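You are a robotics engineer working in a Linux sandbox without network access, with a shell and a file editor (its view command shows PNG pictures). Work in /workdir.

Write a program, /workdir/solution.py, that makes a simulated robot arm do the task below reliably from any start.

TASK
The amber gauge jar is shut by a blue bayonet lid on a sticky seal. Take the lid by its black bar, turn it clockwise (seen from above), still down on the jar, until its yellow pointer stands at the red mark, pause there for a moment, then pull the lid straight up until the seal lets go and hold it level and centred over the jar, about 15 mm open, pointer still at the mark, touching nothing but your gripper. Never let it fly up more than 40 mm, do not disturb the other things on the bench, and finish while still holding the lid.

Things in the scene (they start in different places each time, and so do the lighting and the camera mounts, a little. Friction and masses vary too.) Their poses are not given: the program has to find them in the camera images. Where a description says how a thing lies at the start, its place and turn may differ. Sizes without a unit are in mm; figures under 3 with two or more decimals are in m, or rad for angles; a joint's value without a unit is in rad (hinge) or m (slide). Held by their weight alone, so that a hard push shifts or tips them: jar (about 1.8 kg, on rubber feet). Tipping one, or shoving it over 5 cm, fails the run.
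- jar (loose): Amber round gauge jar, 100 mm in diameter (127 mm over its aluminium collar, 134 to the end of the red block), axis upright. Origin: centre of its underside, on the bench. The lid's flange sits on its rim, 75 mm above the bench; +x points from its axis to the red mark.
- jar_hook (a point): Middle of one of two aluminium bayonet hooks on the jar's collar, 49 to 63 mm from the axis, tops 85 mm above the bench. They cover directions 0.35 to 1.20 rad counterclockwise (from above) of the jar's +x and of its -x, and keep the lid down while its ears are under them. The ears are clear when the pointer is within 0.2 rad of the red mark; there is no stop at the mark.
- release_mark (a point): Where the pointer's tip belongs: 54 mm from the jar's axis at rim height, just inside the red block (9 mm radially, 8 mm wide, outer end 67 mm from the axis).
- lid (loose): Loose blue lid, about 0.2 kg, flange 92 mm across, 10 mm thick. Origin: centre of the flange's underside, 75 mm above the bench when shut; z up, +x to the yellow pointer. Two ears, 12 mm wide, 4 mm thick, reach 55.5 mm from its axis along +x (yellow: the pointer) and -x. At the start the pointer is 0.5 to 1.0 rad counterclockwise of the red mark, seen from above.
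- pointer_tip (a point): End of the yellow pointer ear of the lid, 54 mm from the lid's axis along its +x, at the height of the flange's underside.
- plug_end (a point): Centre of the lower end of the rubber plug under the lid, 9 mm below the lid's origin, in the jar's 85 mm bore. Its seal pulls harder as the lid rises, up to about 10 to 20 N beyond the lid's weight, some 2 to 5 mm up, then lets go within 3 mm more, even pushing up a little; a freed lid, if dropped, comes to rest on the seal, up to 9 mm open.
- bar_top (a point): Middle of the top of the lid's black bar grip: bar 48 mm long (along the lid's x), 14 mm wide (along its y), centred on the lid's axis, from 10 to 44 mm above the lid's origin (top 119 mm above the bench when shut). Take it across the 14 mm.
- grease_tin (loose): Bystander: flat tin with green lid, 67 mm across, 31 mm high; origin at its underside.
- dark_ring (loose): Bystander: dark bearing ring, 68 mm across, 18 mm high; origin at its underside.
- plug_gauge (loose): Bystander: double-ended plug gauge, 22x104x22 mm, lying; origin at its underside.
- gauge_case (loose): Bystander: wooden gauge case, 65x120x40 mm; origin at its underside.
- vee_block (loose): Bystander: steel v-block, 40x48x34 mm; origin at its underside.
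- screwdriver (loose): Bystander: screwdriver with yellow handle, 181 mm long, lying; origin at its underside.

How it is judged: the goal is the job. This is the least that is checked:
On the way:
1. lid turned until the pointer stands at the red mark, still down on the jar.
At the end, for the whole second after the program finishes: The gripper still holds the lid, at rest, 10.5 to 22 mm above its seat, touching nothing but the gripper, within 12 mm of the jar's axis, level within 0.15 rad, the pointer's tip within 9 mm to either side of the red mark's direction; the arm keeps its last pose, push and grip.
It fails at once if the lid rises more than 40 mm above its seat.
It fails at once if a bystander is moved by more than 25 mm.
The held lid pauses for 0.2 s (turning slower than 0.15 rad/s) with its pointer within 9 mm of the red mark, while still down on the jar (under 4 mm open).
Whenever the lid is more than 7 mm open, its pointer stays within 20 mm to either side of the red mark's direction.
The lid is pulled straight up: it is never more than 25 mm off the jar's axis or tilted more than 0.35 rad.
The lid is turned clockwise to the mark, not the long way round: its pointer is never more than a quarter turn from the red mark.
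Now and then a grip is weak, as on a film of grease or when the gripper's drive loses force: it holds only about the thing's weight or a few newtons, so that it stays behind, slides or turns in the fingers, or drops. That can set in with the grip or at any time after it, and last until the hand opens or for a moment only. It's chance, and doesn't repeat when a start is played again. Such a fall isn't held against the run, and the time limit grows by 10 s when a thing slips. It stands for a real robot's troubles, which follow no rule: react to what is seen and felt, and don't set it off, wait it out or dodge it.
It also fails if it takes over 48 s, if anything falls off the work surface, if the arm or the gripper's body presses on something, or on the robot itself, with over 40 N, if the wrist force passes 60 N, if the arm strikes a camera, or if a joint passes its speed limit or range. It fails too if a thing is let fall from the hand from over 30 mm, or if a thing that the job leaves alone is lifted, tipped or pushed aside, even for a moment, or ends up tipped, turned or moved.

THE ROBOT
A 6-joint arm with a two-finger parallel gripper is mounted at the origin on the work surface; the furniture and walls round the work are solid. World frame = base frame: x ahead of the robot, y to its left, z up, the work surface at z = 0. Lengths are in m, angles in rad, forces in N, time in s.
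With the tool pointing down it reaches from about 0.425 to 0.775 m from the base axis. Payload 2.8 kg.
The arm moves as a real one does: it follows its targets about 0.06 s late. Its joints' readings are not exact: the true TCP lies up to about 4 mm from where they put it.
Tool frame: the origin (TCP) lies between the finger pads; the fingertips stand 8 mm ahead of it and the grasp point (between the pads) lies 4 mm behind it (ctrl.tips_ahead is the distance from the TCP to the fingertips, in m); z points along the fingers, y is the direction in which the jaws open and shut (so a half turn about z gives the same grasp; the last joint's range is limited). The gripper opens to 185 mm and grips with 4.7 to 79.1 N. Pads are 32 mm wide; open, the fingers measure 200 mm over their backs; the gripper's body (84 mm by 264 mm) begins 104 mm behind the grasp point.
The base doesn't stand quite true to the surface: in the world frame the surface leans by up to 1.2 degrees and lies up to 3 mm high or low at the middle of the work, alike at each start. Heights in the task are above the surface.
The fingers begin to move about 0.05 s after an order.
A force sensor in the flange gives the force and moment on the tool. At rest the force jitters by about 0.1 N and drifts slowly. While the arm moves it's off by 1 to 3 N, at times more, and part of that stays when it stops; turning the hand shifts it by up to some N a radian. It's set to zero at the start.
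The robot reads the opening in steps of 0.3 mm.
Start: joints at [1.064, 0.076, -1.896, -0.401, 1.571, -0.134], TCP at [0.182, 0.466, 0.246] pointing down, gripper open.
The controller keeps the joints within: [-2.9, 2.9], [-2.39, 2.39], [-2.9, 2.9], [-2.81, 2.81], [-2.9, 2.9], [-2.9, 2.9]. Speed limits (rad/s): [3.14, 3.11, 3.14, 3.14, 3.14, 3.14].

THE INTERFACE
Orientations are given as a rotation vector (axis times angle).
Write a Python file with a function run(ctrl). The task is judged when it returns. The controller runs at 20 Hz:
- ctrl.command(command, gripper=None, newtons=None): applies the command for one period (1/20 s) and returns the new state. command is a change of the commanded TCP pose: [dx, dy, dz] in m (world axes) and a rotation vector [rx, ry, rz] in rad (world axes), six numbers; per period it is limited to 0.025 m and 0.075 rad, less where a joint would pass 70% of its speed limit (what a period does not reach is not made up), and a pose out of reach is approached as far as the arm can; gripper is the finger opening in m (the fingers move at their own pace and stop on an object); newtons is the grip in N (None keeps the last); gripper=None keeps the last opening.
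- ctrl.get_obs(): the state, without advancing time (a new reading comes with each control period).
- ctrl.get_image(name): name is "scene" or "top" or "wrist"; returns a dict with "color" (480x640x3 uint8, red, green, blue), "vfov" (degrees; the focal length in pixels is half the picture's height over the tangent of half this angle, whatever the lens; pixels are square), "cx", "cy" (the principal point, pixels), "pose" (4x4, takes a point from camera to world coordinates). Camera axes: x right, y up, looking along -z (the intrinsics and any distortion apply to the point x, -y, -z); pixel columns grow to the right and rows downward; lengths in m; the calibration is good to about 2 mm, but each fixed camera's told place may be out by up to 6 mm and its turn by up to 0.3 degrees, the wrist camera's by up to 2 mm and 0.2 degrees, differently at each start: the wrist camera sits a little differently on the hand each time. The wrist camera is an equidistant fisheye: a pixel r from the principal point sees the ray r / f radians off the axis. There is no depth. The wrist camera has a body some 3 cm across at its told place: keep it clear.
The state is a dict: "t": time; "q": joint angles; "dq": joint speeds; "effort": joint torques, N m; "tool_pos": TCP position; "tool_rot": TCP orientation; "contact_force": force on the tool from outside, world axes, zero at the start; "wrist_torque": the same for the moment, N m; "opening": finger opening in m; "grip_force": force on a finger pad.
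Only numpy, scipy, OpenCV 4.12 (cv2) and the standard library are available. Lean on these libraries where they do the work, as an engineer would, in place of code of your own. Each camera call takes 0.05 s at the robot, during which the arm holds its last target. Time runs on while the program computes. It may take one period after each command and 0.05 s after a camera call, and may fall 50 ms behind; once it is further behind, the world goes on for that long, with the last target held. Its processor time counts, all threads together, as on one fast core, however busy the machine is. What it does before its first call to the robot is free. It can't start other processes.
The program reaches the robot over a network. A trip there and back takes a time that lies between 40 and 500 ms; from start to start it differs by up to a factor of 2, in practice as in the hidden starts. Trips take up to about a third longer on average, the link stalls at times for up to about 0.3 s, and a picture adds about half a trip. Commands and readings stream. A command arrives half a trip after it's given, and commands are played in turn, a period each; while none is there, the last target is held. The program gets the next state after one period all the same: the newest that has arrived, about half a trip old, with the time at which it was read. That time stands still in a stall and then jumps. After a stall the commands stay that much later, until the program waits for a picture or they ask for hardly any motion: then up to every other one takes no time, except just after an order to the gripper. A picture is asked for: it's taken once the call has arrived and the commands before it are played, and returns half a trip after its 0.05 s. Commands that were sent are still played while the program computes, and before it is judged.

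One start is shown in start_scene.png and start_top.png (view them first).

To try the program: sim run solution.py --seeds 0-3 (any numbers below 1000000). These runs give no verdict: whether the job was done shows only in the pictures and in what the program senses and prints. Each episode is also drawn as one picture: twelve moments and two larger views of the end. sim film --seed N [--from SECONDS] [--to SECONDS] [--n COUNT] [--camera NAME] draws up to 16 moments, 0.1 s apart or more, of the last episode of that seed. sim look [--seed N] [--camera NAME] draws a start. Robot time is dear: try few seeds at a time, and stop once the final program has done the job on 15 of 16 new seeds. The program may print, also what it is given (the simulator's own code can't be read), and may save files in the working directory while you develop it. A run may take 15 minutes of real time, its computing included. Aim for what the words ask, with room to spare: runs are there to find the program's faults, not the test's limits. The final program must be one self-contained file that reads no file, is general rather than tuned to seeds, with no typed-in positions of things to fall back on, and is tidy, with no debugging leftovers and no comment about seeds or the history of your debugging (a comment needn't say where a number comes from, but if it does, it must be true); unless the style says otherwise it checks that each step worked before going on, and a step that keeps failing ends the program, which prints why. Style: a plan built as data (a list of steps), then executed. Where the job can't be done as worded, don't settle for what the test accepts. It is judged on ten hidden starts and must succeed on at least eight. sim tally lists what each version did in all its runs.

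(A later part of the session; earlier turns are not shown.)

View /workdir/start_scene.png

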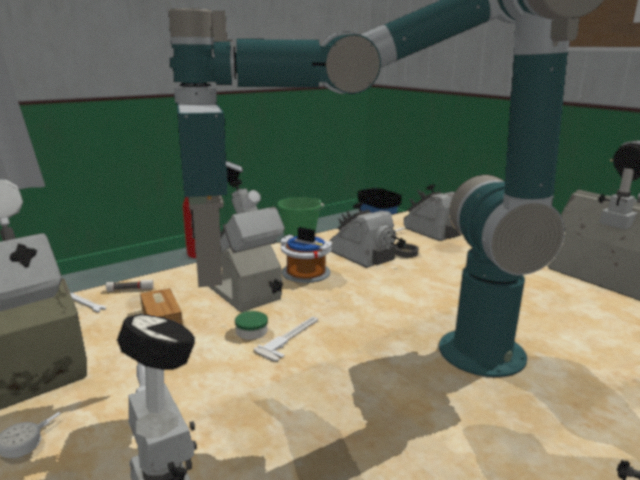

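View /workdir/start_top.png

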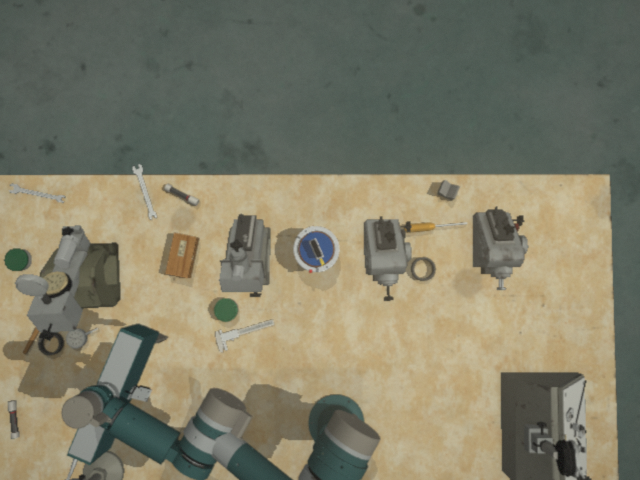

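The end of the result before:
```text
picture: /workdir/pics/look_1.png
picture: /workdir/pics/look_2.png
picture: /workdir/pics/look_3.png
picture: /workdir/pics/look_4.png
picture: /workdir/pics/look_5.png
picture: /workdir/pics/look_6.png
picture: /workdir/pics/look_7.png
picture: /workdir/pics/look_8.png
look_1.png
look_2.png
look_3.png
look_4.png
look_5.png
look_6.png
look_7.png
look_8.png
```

```bash
cd /workdir; python3 -c "
import cv2,numpy as np
I=[cv2.imread(f'pics/look_{i}.png') for i in range(1,9)]
print([i.shape for i in I])
cv2.imwrite('m.png',np.vstack([np.hstack(I[k:k+2]) for k in (0,2,4,6)]))"
```

View /workdir/m.png

```text
[(480, 640, 3), (480, 640, 3), (480, 640, 3), (480, 640, 3), (480, 640, 3), (480, 640, 3), (480, 640, 3), (480, 640, 3)]
```

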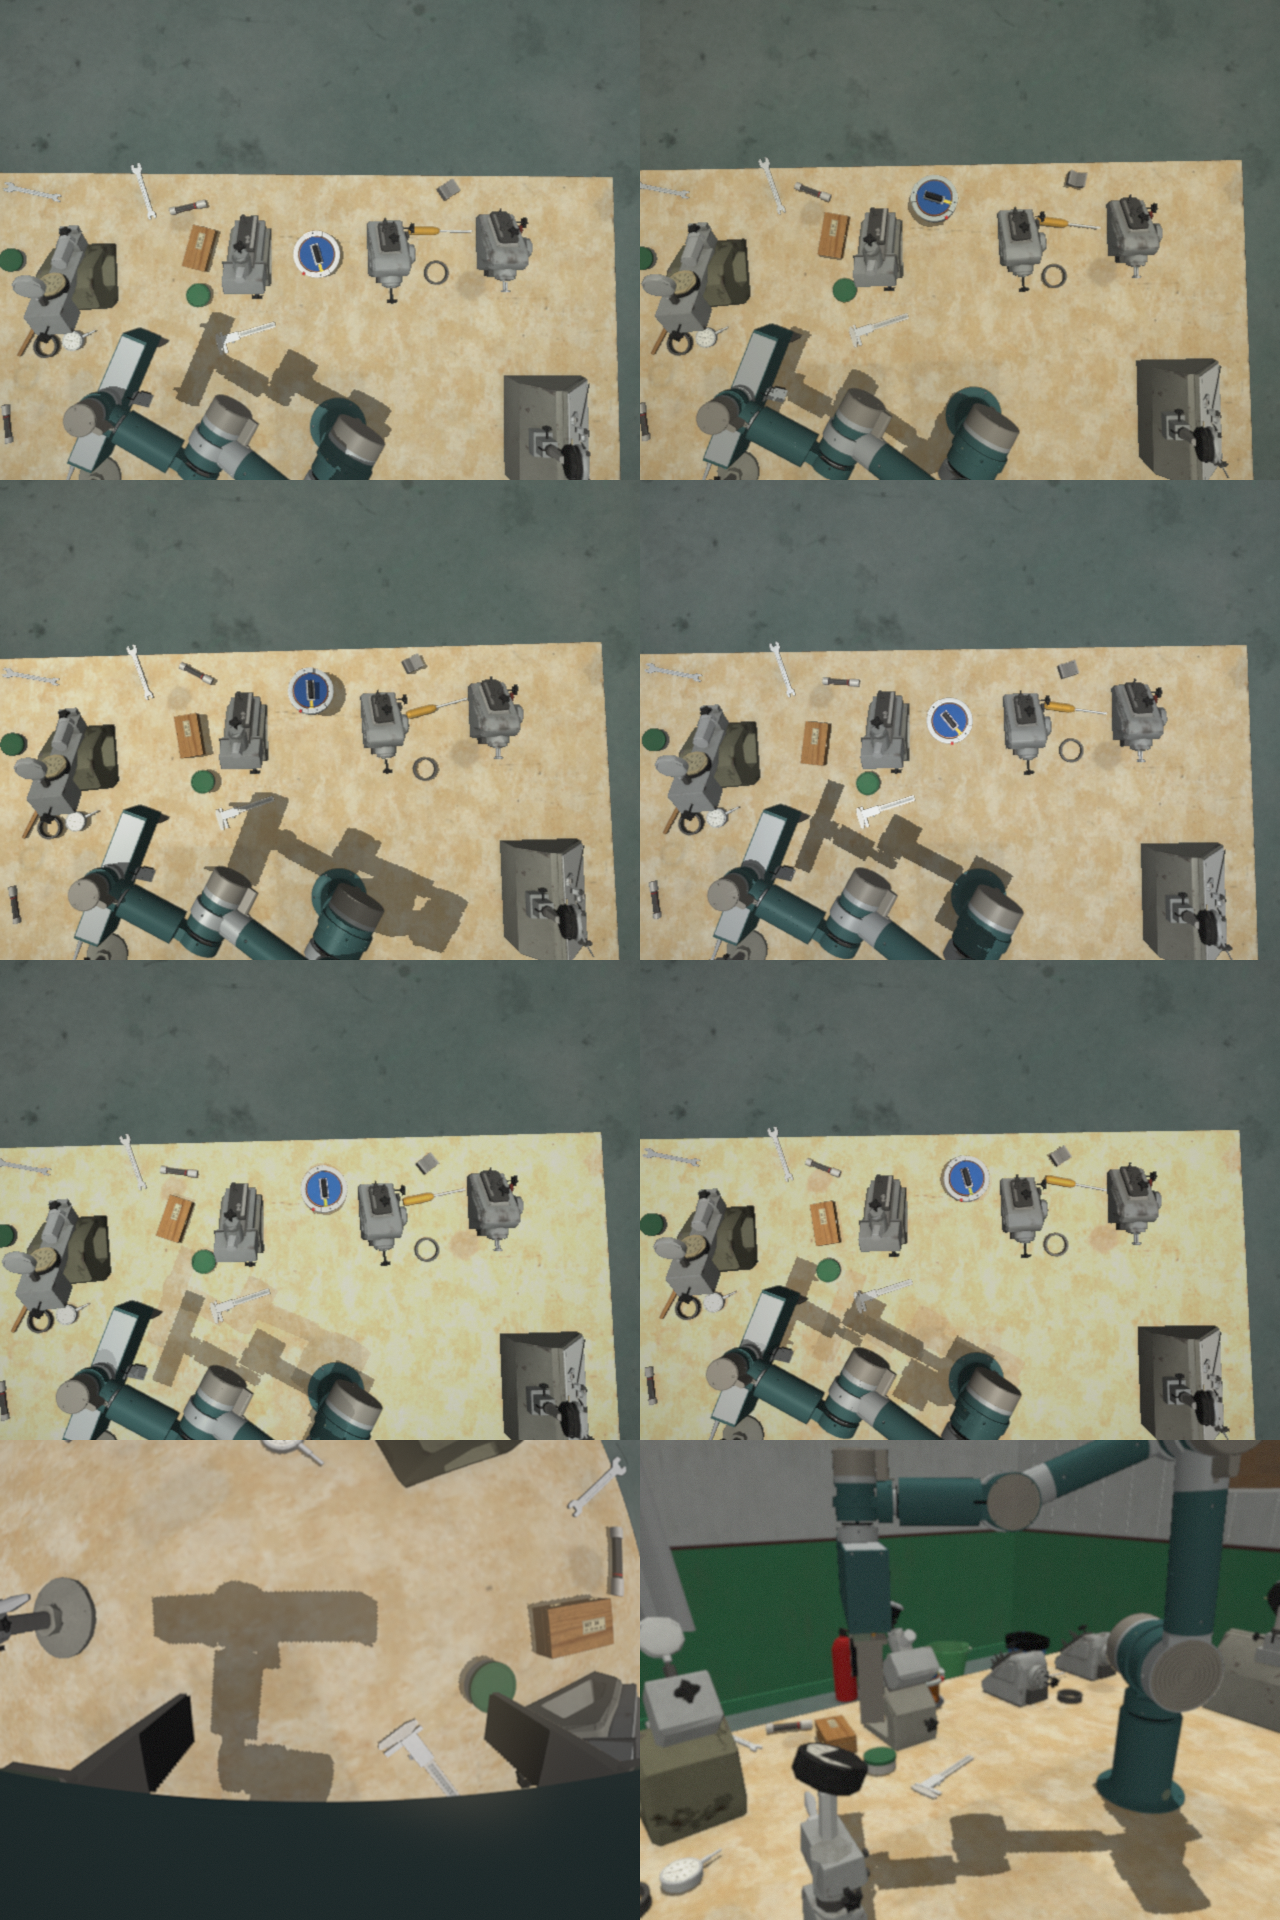

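```bash
cd /workdir; mkdir -p dev; cat > dev/p0.py <<'E'
import numpy as np, pickle, time
def run(ctrl):
    np.set_printoptions(precision=4,suppress=True)
    o=ctrl.get_obs(); print(o, ctrl.tips_ahead, [a for a in dir(ctrl) if a[0]!='_'])
    D={'o':o}
    for n in ('top','scene','wrist'):
        im=ctrl.get_image(n); D[n]=im
        print(n,{k:v for k,v in im.items() if k!='color'}, ctrl.get_obs()['t'])
    pickle.dump(D,open('/workdir/dev/p0.pkl','wb'))
    for i in range(12):
        o=ctrl.command([0,0,0.005,0,0,0]); print(o['t'],o['tool_pos'],o['contact_force'])
E
sim run dev/p0.py --seeds 0
```

```text
seed 0: ran (2.63 s)
  peaks (forces smoothed over 0.04 s; joint_speed as a share of its limit): {'wrist_N': 2.04, 'joint_speed': 0.12}
  printed:
    {'t': 0.0, 'q': array([ 1.064 ,  0.0767, -1.8965, -0.4005,  1.5708, -0.134 ]), 'dq': array([ 0.0014, -0.0008, -0.0021, -0.0005, -0.0021,  0.0001]), 'effort': array([ -0.0864, -20.3469,  18.1587,  -5.4298,  -0.0052,   0.0074]), 'tool_pos': array([0.1819, 0.4653, 0.2457]), 'tool_rot': array([ 2.5939,  1.7708, -0.0027]), 'contact_force': array([0., 0., 0.]), 'wrist_torque': array([-0.    , -0.0006,  0.0003]), 'grip_force': 0.0, 'opening': 0.18450699999999998} 0.008 ['MotionError', 'command', 'get_image', 'get_obs', 'tips_ahead']
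    top {'vfov': 51.08769075498368, 'cx': 314.13350223677924, 'cy': 244.75826991069033, 'pose': array([[ 0.0027,  0.999 , -0.0454,  0.4469],
           [-1.    ,  0.0031,  0.0085,  0.0821],
           [ 0.0086,  0.0454,  0.9989,  1.4381],
           [ 0.    ,  0.    ,  0.    ,  1.    ]])} 0.1583
    scene {'vfov': 49.20202391475061, 'cx': 309.82602838135995, 'cy': 236.8958032610077, 'pose': array([[-0.6069,  0.2571, -0.7521, -0.5015],
           [-0.7946, -0.2164,  0.5673,  0.773 ],
           [-0.0169,  0.9419,  0.3356,  0.5277],
           [ 0.    ,  0.    ,  0.    ,  1.    ]])} 0.3917
    wrist {'vfov': 65.70646984690485, 'cx': 318.1967349187485, 'cy': 237.30265049163162, 'pose': array([[ 0.9307,  0.3567,  0.081 ,  0.1933],
           [-0.3657,  0.9073,  0.2074,  0.5403],
           [ 0.0005, -0.2226,  0.9749,  0.4469],
           [ 0.    ,  0.    ,  0.    ,  1.    ]])} 0.5917
    0.65 [0.1819 0.4653 0.2457] [-0.0474 -0.0006  0.1105]
    0.7 [0.1819 0.4653 0.2457] [-0.2419 -0.0883  0.0625]
    0.7167 [0.1819 0.4653 0.2457] [-0.0041  0.0709  0.0715]
    0.7917 [0.1813 0.4642 0.2457] [-0.5091  0.6252 -2.6754]
    0.8417 [0.1809 0.4635 0.2487] [-0.6223 -1.1051 -2.0503]
    0.8917 [0.1814 0.4644 0.2539] [-0.4475 -0.3127 -1.7443]
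    0.9417 [0.1816 0.4647 0.2593] [-0.6242 -1.1293 -1.354 ]
    0.9917 [0.1817 0.465  0.2648] [ 0.1087  0.6362 -1.013 ]
    1.05 [0.1818 0.4651 0.271 ] [-0.2543  0.204  -0.4504]
    1.1 [0.1818 0.4652 0.2761] [-0.1303  0.0304 -0.9381]
    1.1333 [0.1818 0.4652 0.2795] [ 0.3345  0.8312 -1.0018]
    1.1917 [0.1818 0.4652 0.2853] [ 0.0542  0.2002 -0.7294]
seed 0 drawn, picture: /workdir/pics/film_1_0.png
1 run
```

```bash
cd /workdir; python3 -c "
import cv2,numpy as np,pickle
from scipy.spatial.transform import Rotation as R
np.set_printoptions(precision=4,suppress=True)
D=pickle.load(open('dev/p0.pkl','rb'))
o=D['o'];T=np.eye(4);T[:3,:3]=R.from_rotvec(o['tool_rot']).as_matrix();T[:3,3]=o['tool_pos']
print(T);print(np.linalg.inv(T)@D['wrist']['pose'])
a=cv2.resize(D['scene']['color'][120:340,150:480,::-1],None,fx=4,fy=4,interpolation=cv2.INTER_CUBIC)
b=cv2.resize(D['top']['color'][160:340,150:480,::-1],None,fx=4,fy=4,interpolation=cv2.INTER_CUBIC)
cv2.imwrite('m.png',np.vstack([a,b]))"
```

View /workdir/m.png

View /workdir/pics/film_1_0.png

```text
[[ 0.3642  0.9313 -0.0009  0.1819]
 [ 0.9313 -0.3642 -0.0017  0.4653]
 [-0.0019 -0.0003 -1.      0.2457]
 [ 0.      0.      0.      1.    ]]
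[[-0.0016  0.9753  0.2207  0.0736]
 [ 1.      0.0018 -0.0004 -0.0167]
 [-0.0008  0.2207 -0.9753 -0.2013]
 [ 0.      0.      0.      1.    ]]
```

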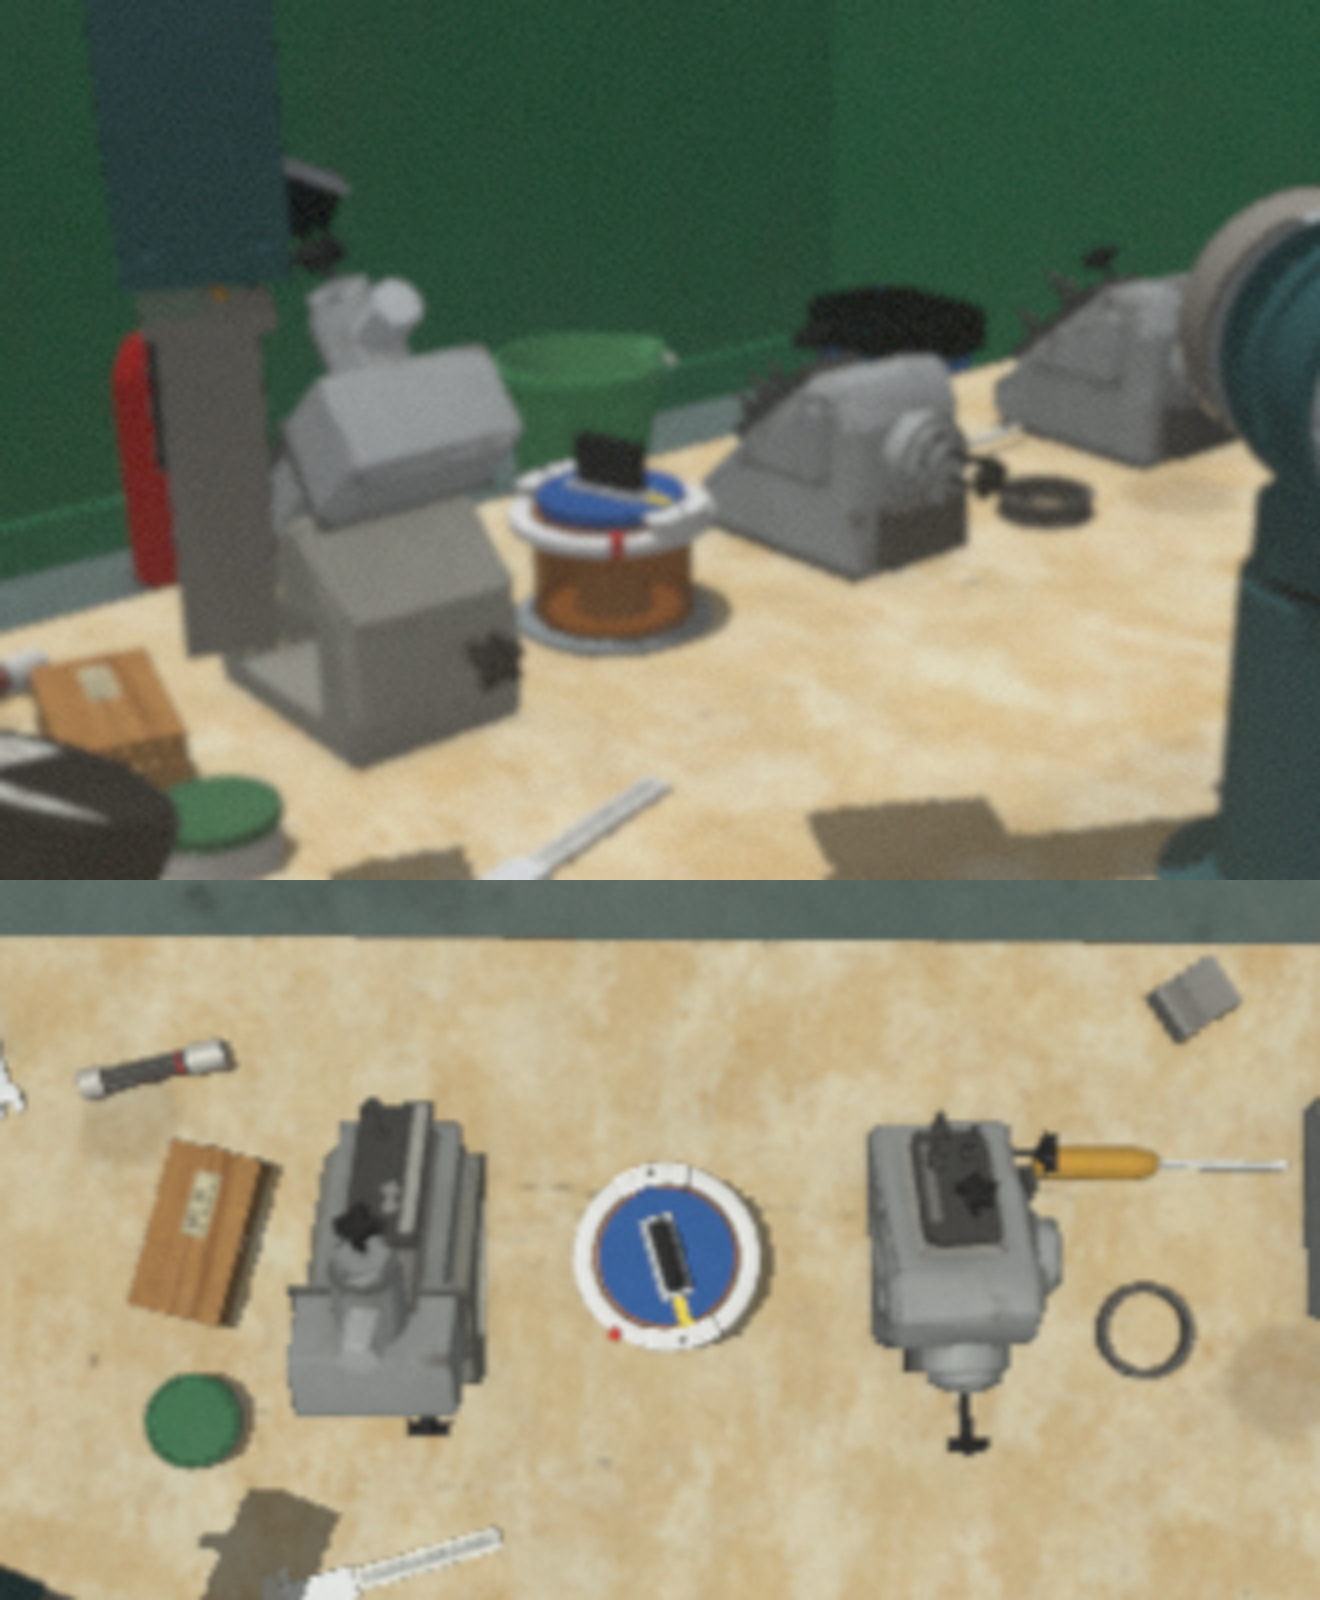

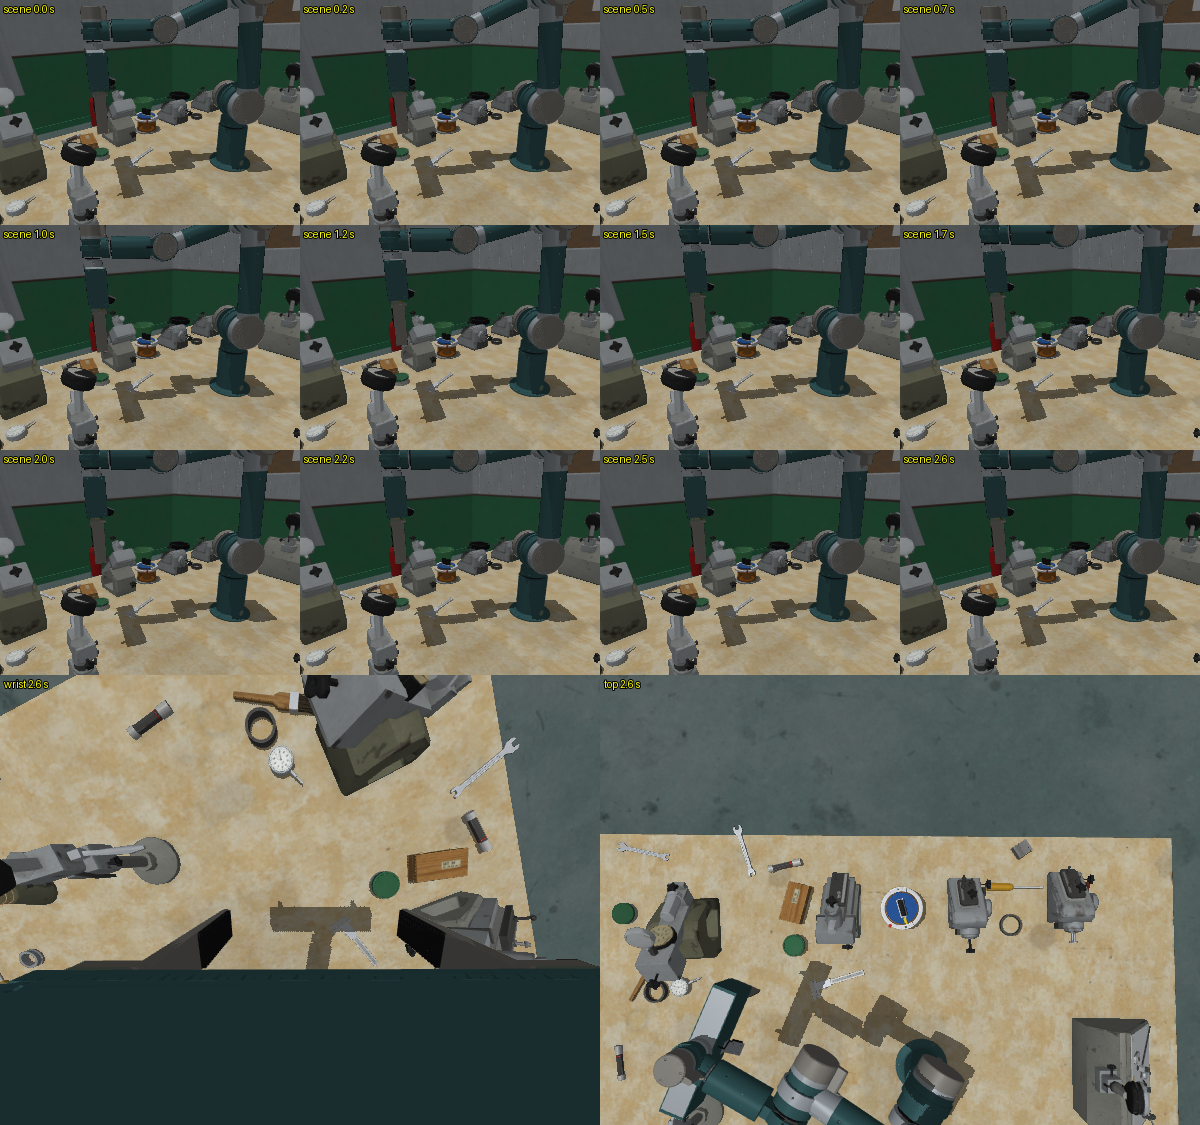

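```bash
cd /workdir; cat > dev/tri.py <<'E'
import numpy as np,pickle
np.set_printoptions(precision=3,suppress=True)
D=pickle.load(open('dev/p0.pkl','rb'))
def ray(c,u,v):
    f=240/np.tan(np.radians(c['vfov'])/2); d=c['pose'][:3,:3]@np.array([(u-c['cx'])/f,-(v-c['cy'])/f,-1]); return c['pose'][:3,3],d/np.linalg.norm(d)
def tri(s,t):
    A=0;b=0;rs=[ray(D['scene'],150+s[0]/4,120+s[1]/4),ray(D['top'],150+t[0]/4,160+(t[1]-880)/4)]
    for o,d in rs: M=np.eye(3)-np.outer(d,d);A=A+M;b=b+M@o
    p=np.linalg.solve(A,b);return p,round(np.linalg.norm(np.cross(p-rs[0][0],rs[0][1])),4)
print('bar',tri((610,438),(667,1252)))
print('red',tri((617,535),(614,1335)))
print('knob',tri((395,285),(358,1345)))
print('knobtop',tri((345,278),(358,1260)))
print('head R front',tri((485,347),(455,1370)), tri((520,425),(455,1412)))
print('head L front',tri((330,375),(292,1370)), tri((365,465),(295,1412)))
print('star',tri((318,245),(357,1225)))
print('right top',tri((930,355),(1035,1315)),tri((835,365),(880,1310)))
E
python3 dev/tri.py
```

```text
bar (array([0.482, 0.06 , 0.114]), np.float64(0.0053))
red (array([0.427, 0.095, 0.076]), np.float64(0.0046))
knob (array([0.423, 0.241, 0.254]), np.float64(0.0069))
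knobtop (array([0.473, 0.243, 0.249]), np.float64(0.0068))
head R front (array([0.409, 0.192, 0.214]), np.float64(0.0028)) (array([0.38 , 0.193, 0.178]), np.float64(0.0051))
head L front (array([0.408, 0.288, 0.218]), np.float64(0.0046)) (array([0.379, 0.29 , 0.178]), np.float64(0.0073))
star (array([0.494, 0.243, 0.263]), np.float64(0.0045))
right top (array([ 0.443, -0.178,  0.13 ]), np.float64(0.0027)) (array([ 0.441, -0.081,  0.142]), np.float64(0.0102))
```

```bash
cd /workdir; cat > dev/p1.py <<'E'
import numpy as np, pickle
from scipy.spatial.transform import Rotation as R
def down(y): return R.from_euler('z',y)*R.from_euler('x',np.pi)
def run(ctrl):
    np.set_printoptions(precision=4,suppress=True)
    o=ctrl.get_obs(); S=dict(p=o['tool_pos'].copy(),r=R.from_rotvec(o['tool_rot']))
    D=[]
    def go(p,yaw,T,g=None):
        p0,r0=S['p'].copy(),S['r']; w=(down(yaw)*r0.inv()).as_rotvec(); n=int(T*20); a=0
        for i in range(1,n+1):
            u=i/n; s=u*u*(3-2*u); ctrl.command(np.r_[(np.array(p)-p0)*(s-a),w*(s-a)],gripper=g); a=s
        S['p']=np.array(p);S['r']=down(yaw)
    def snap(*names):
        for i in range(8): o=ctrl.command(np.zeros(6))
        print(round(o['t'],2),o['tool_pos']-S['p'],(R.from_rotvec(o['tool_rot'])*S['r'].inv()).as_rotvec(),o['q'],o['contact_force'],o['opening'])
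        for n in names: D.append((n,ctrl.get_image(n),ctrl.get_obs()))
    snap('top')
    go([.2,.45,.34],1.1,1,0.05)
    go([.33,.33,.34],0.3,1.5); snap('wrist')
    go([.37,.24,.34],0.,1); snap('wrist')
    go([.40,.16,.34],0.,1); snap('wrist')
    go([.48,.16,.34],0.,1); snap('wrist')
    go([.48,.08,.33],0.,1); snap('wrist')
    go([.40,.08,.33],0.,1); snap('wrist','top','scene')
    go([.405,.058,.19],0.26,1.5); snap('wrist','top','scene')
    go([.482,.058,.17],0.26,1.); snap('wrist','top','scene')
    pickle.dump(D,open('/workdir/dev/p1.pkl','wb'))
E
sim run dev/p1.py --seeds 0; python3 -c "
import cv2,numpy as np,pickle
D=pickle.load(open('dev/p1.pkl','rb'))
W=[d[1]['color'][...,::-1] for d in D if d[0]=='wrist']+[d[1]['color'][...,::-1] for d in D[-2:]]
cv2.imwrite('m.png',np.vstack([np.hstack(W[k:k+2]) for k in range(0,10,2)]))"
```

View /workdir/m.png

```text
seed 0: ran (18.31 s)
  peaks (forces smoothed over 0.04 s; joint_speed as a share of its limit): {'wrist_N': 1.34, 'joint_speed': 0.18}
  printed:
    0.33 [-0. -0. -0.] [-0.  0. -0.] [ 1.064   0.0768 -1.8965 -0.4005  1.5708 -0.134 ] [-0.0506  0.1821 -0.1765] 0.18450699999999998
    3.51 [0.0004 0.0002 0.0018] [ 0.002  -0.0033 -0.001 ] [ 0.6418 -0.0776 -1.6982 -0.0537  1.5704  0.3428] [ 5.4585 -3.9212 -0.0856] 0.050040999999999995
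    5.14 [ 0.0005 -0.0001  0.0007] [-0.0005 -0.0019 -0.0013] [ 0.4234 -0.148  -1.7602 -0.0429  1.5696  0.4247] [ 6.4575 -6.1539 -0.5541] 0.050040999999999995
    6.76 [ 0.0005 -0.0002  0.0008] [-0.0008 -0.002  -0.001 ] [ 0.2249 -0.1771 -1.7832 -0.037   1.5696  0.2259] [ 6.4417 -6.2944  0.1403] 0.050040999999999995
    8.38 [0.0005 0.0004 0.0004] [-0.0005 -0.0011 -0.0001] [ 0.1903  0.0344 -1.5921 -0.0567  1.5701  0.1903] [ 6.1373 -6.4701  0.0512] 0.050040999999999995
    10.03 [0.0002 0.0001 0.0007] [-0.0002 -0.0018 -0.0006] [ 0.0277 -0.0189 -1.6817 -0.0937  1.5705  0.0283] [ 6.9335 -6.472  -0.0354] 0.050040999999999995
    11.64 [0.     0.0004 0.0012] [-0.0002 -0.0034  0.0001] [ 0.034  -0.2437 -1.8672 -0.056   1.5705  0.0338] [ 6.8959 -6.8394  0.1913] 0.050040999999999995
    14.18 [-0.0003  0.0006  0.0001] [ 0.0002 -0.      0.0004] [-0.0204 -0.0893 -2.294  -0.634   1.571  -0.2808] [ 5.7379 -4.104   0.4428] 0.050040999999999995
    16.23 [0.0004 0.0002 0.0004] [ 0.0006 -0.0013 -0.0004] [-0.0183  0.1608 -2.1207 -0.7119  1.5714 -0.278 ] [ 5.7348 -4.4575 -0.1191] 0.050040999999999995
seed 0 drawn, picture: /workdir/pics/film_2_0.png
1 run
```

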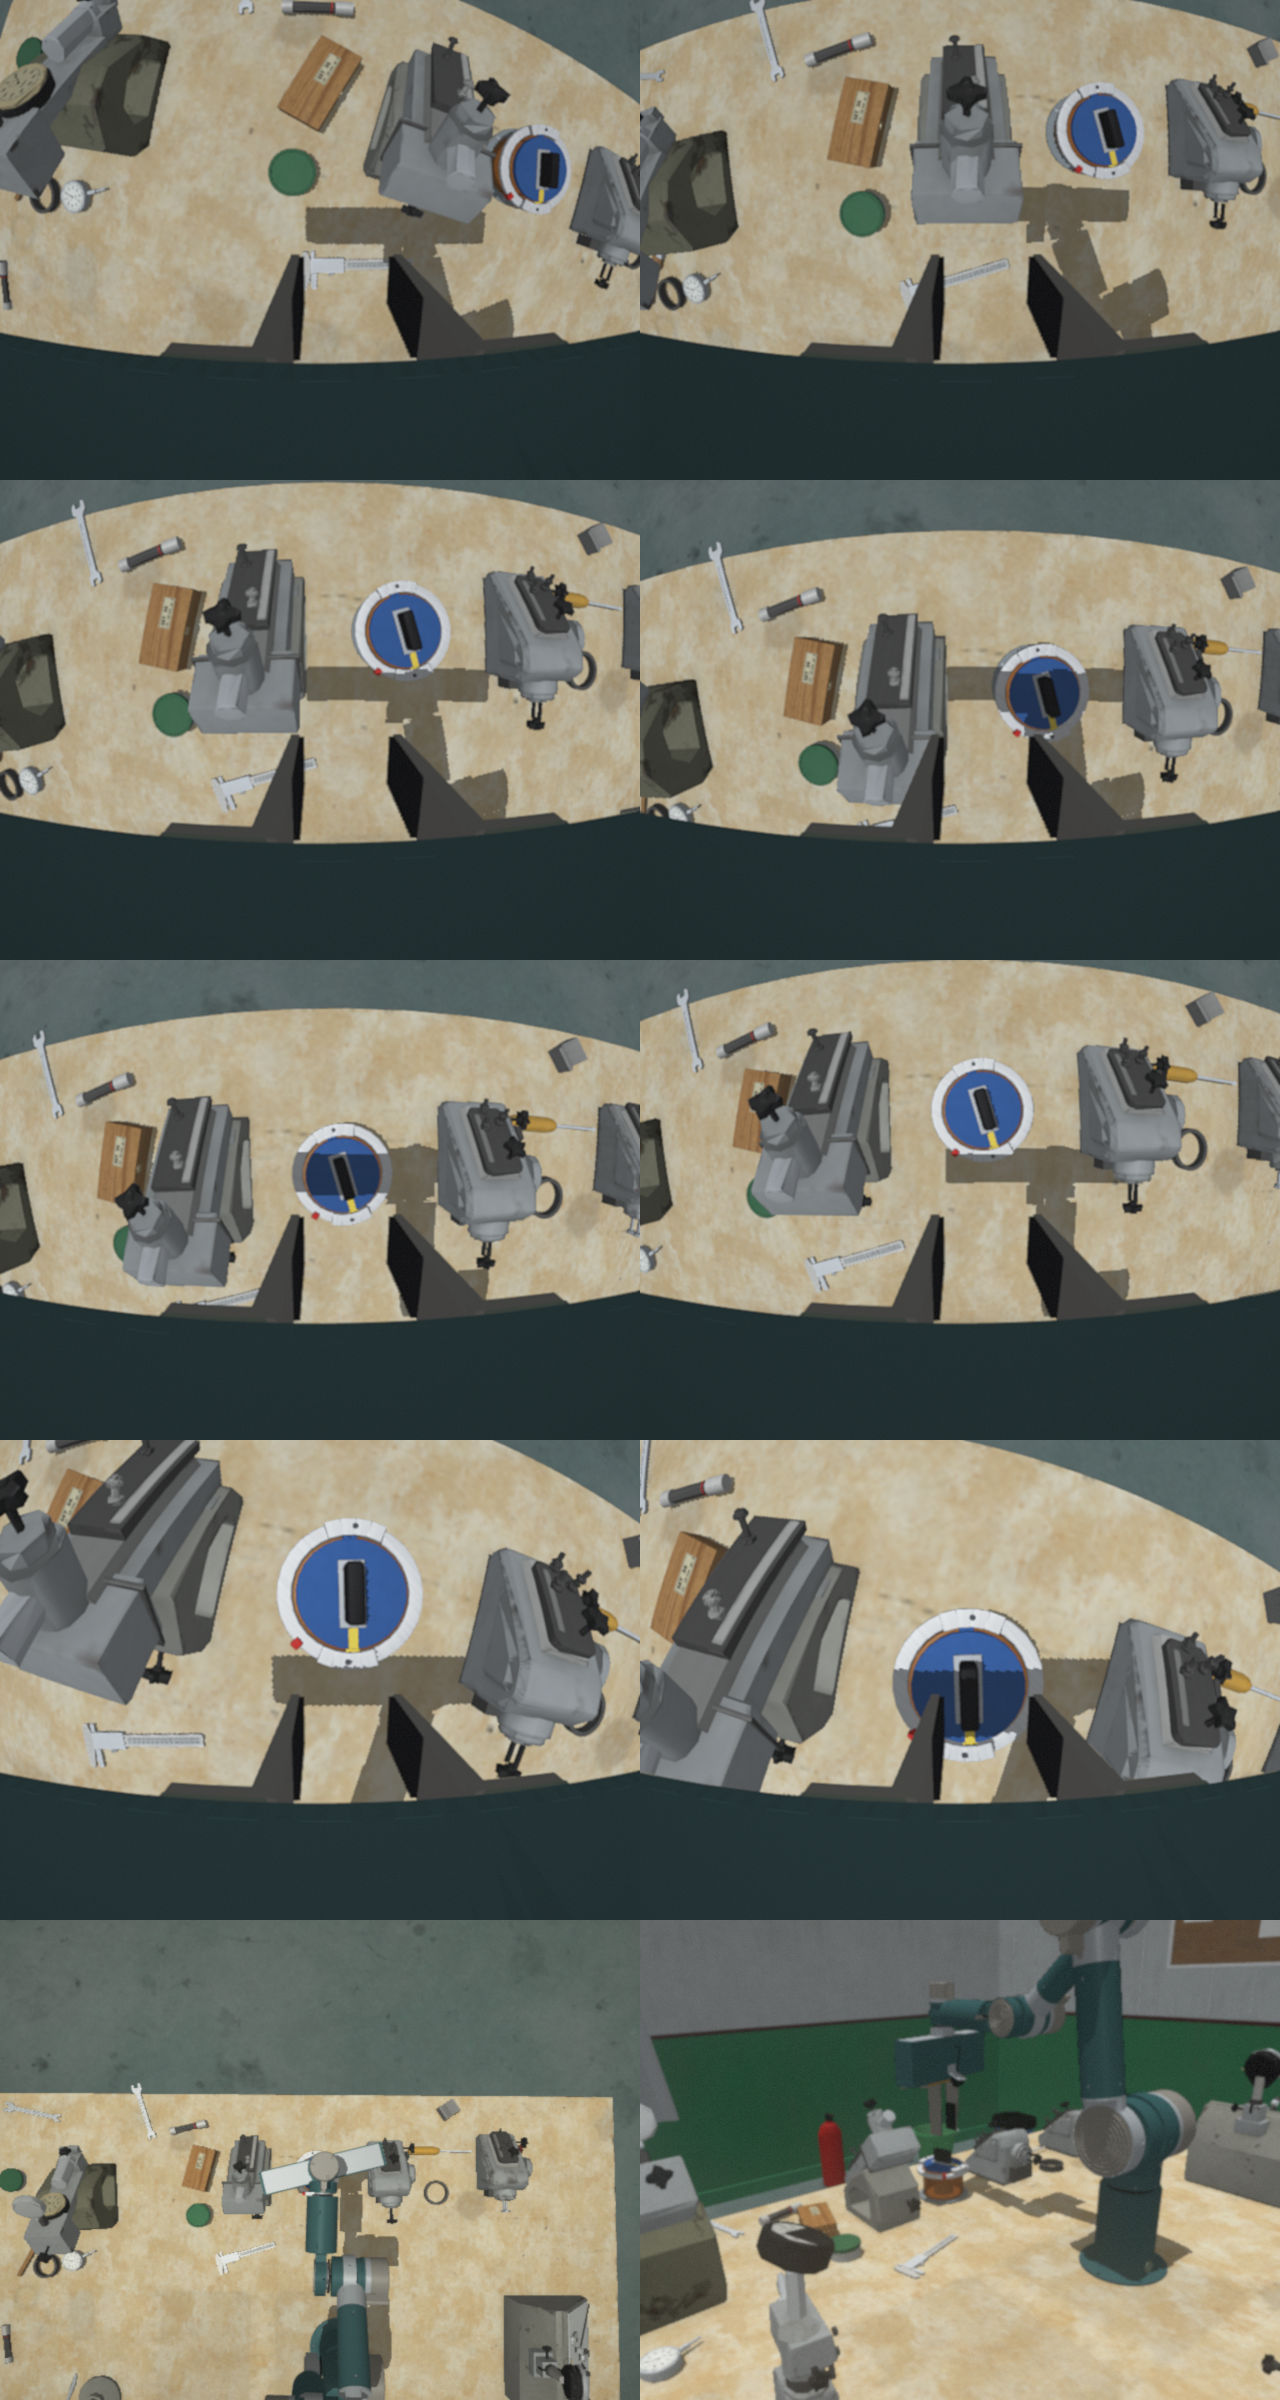

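```bash
cd /workdir; for s in $(seq 6 35); do sim look --seed $s --camera top >/dev/null; done; python3 -c "
import cv2,numpy as np,pickle
I=[cv2.resize(cv2.imread(f'pics/look_{i}.png')[160:310,200:420],None,fx=1.3,fy=1.3) for i in range(9,39)]
cv2.imwrite('m.png',np.vstack([np.hstack(I[k:k+5]) for k in range(0,30,5)]))
D=pickle.load(open('dev/p1.pkl','rb'))
W=[d[1]['color'][...,::-1] for d in D if d[0]=='wrist']
z=lambda im,x,y:cv2.resize(im[y:y+240,x:x+200],None,fx=3.5,fy=3.5,interpolation=cv2.INTER_CUBIC)
cv2.imwrite('m2.png',np.vstack([np.hstack([z(W[1],230,20),z(W[2],150,40)]),np.hstack([z(W[4],80,110),z(W[5],80,50)])]))
"
```

View /workdir/m.png

View /workdir/m2.png

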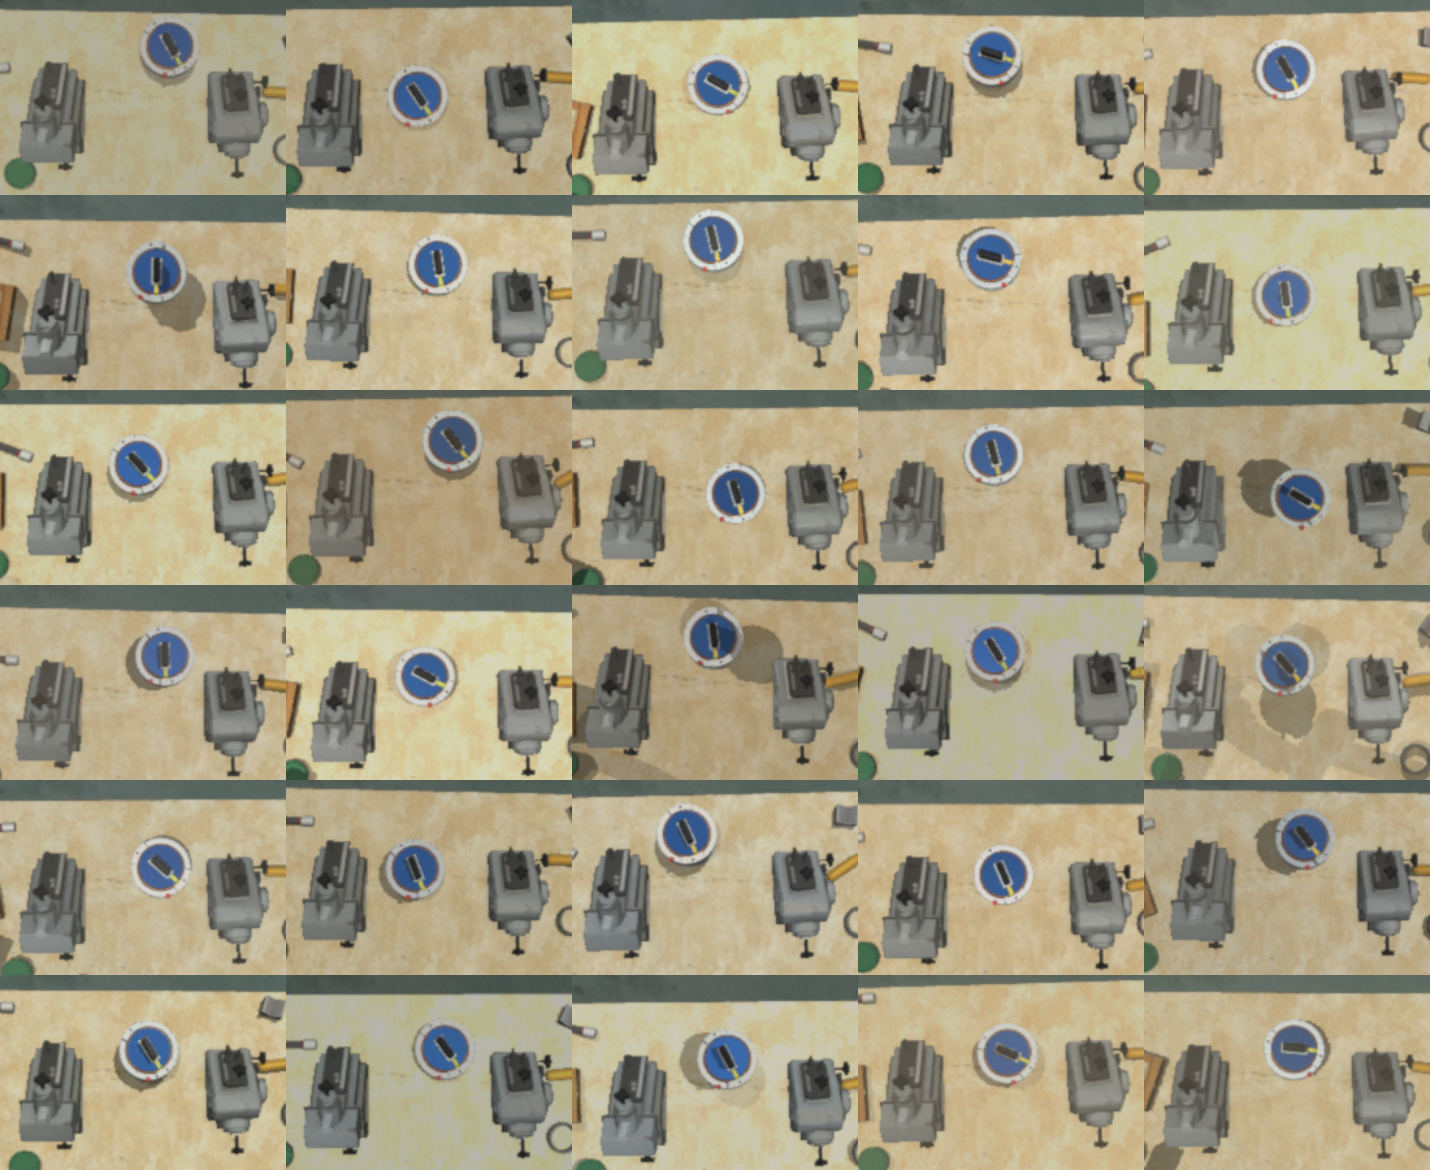

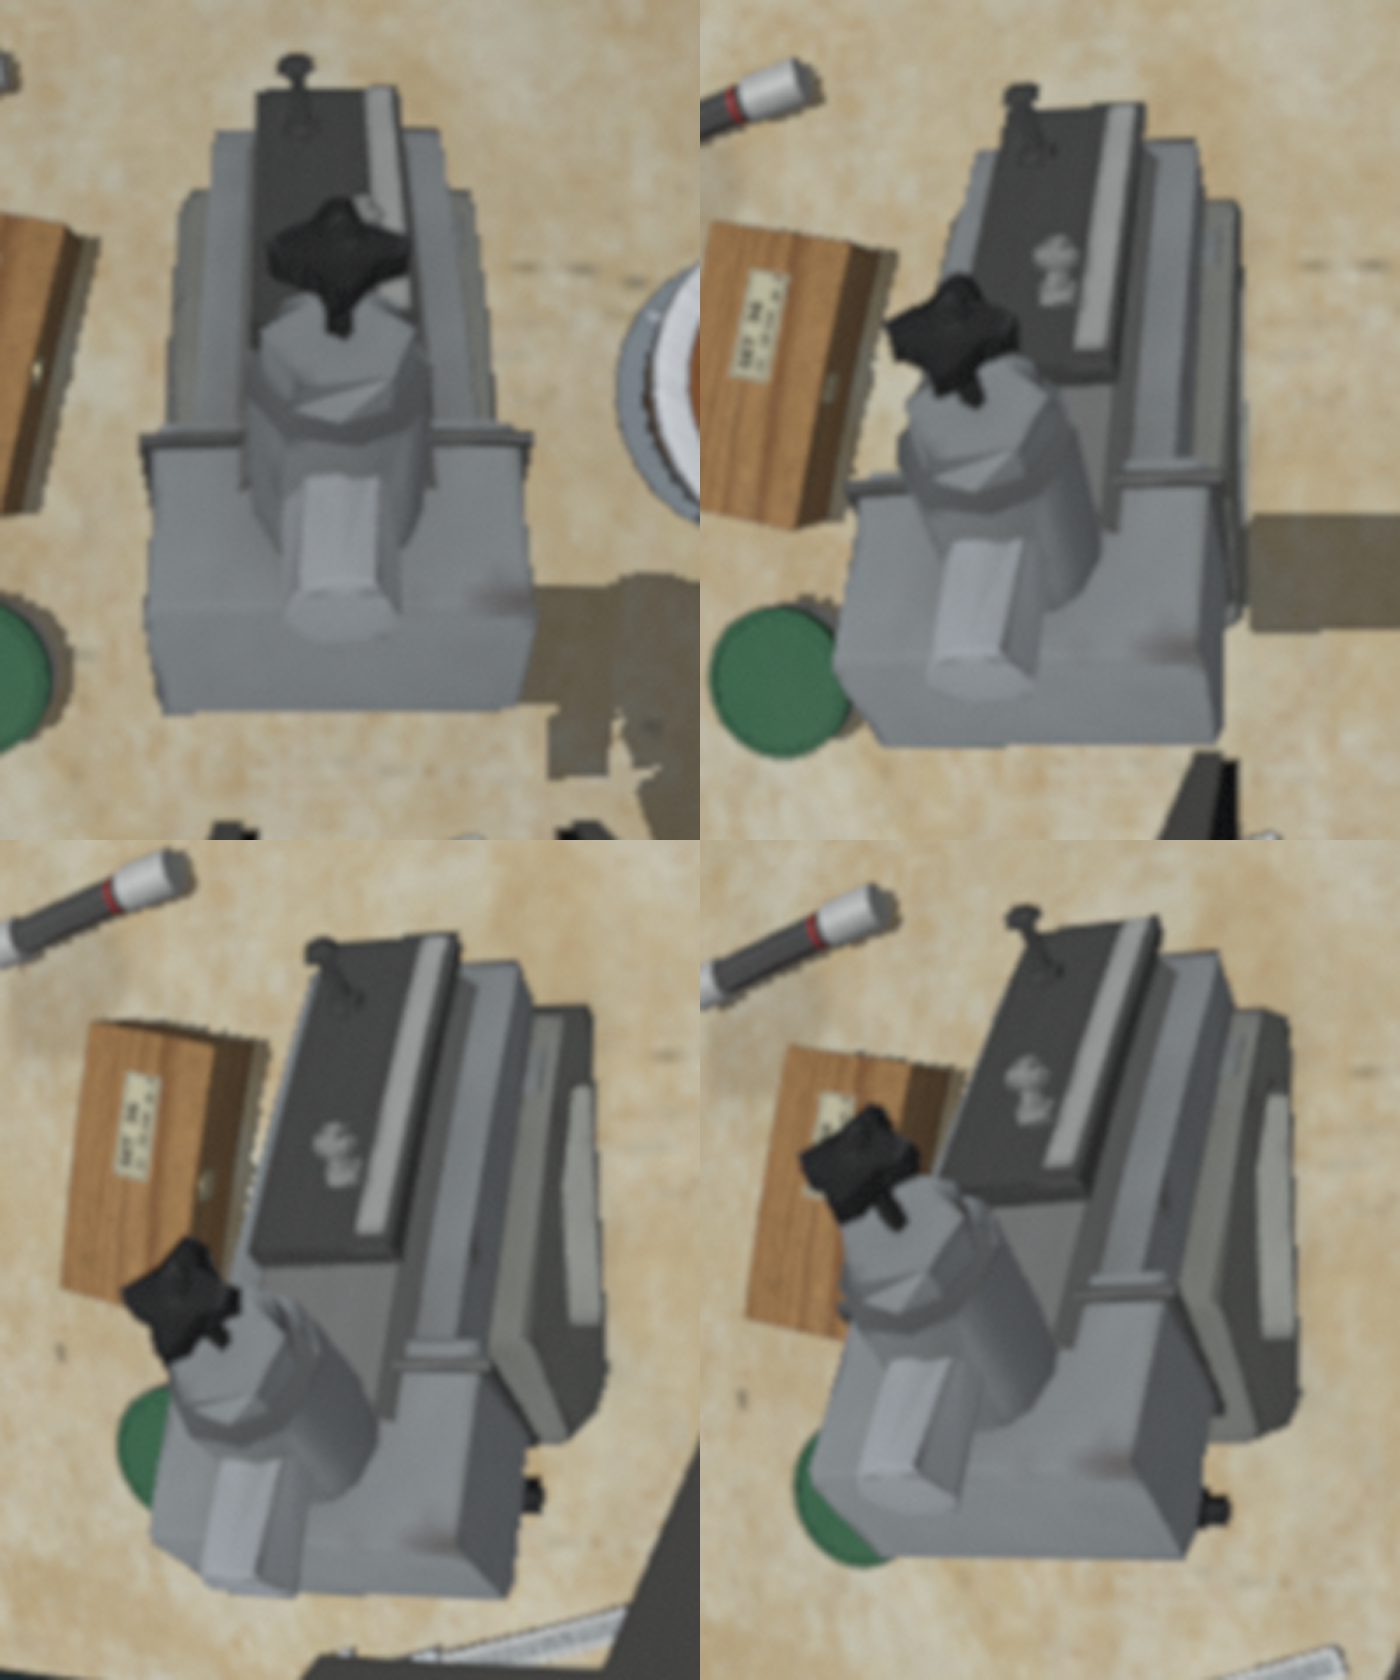

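```bash
cd /workdir; cat > dev/tri2.py <<'E'
import numpy as np,pickle,cv2
np.set_printoptions(precision=4,suppress=True)
D=pickle.load(open('dev/p1.pkl','rb'));W=[d[1] for d in D if d[0]=='wrist']
V=[(W[1],230,20,0,0),(W[2],150,40,700,0),(W[4],80,110,0,840),(W[5],80,50,700,840)]
def ray(c,u,v):
    f=240/np.tan(np.radians(c['vfov'])/2);a=np.array([u-c['cx'],v-c['cy']])/f;t=np.hypot(*a);a*=np.sin(t)/t
    return c['pose'][:3,3],c['pose'][:3,:3]@np.array([a[0],-a[1],-np.cos(t)])
def tri(*P):
    A=0;b=0;rs=[ray(c,x+(p[0]-X)/3.5-.36,y+(p[1]-Y)/3.5-.36) for (c,x,y,X,Y),p in zip(V,P) if p]
    for o,d in rs: M=np.eye(3)-np.outer(d,d);A=A+M;b=b+M@o
    p=np.linalg.solve(A,b);return p,round(max(np.linalg.norm(np.cross(p-o,d)) for o,d in rs),4)
print('head ridge R',tri((535,610),(1195,660),(457,1550),(1135,1470)))
print('head rear R',tri((531,435),(1217,476),(487,1363),(1172,1290)))
print('star R',tri((408,255),(1018,325),(238,1300),(917,1160)))
print('star far',tri((340,198),(960,275),(190,1238),(875,1105)))
print('tower top R',tri((415,330),(1055,400),(283,1365),(958,1225)))
print('cyl R',tri((378,478),(1022,541),(280,1463),(950,1362)))
print('slide far R',tri((392,88),(1135,104),(450,936),(1150,918)))
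print('slide near R',tri(None,(1100,348),(385,1232),(1070,1165)))
print('pin',tri((295,65),(1020,95),(320,950),(1023,915)))
E
python3 dev/tri2.py
python3 -c "
import cv2,numpy as np,pickle
D=pickle.load(open('dev/p1.pkl','rb'))
W=[d[1]['color'][...,::-1] for d in D if d[0]=='wrist']
z=lambda im,x,y:cv2.resize(im[y:y+180,x:x+180],None,fx=4.5,fy=4.5,interpolation=cv2.INTER_CUBIC)
cv2.imwrite('m2.png',np.hstack([z(W[6],260,65),z(W[7],240,155)]))"
```

View /workdir/m2.png

```text
head ridge R (array([0.4097, 0.1997, 0.2171]), np.float64(0.001))
head rear R (array([0.4544, 0.1957, 0.1868]), np.float64(0.001))
star R (array([0.4909, 0.2347, 0.2616]), np.float64(0.0014))
star far (array([0.5044, 0.2491, 0.2557]), np.float64(0.0013))
tower top R (array([0.4745, 0.2302, 0.2504]), np.float64(0.0033))
cyl R (array([0.442 , 0.2399, 0.2376]), np.float64(0.0012))
slide far R (array([0.579 , 0.2277, 0.0991]), np.float64(0.001))
slide near R (array([0.4901, 0.2291, 0.1729]), np.float64(0.0012))
pin (array([0.5752, 0.2602, 0.1364]), np.float64(0.0008))
```

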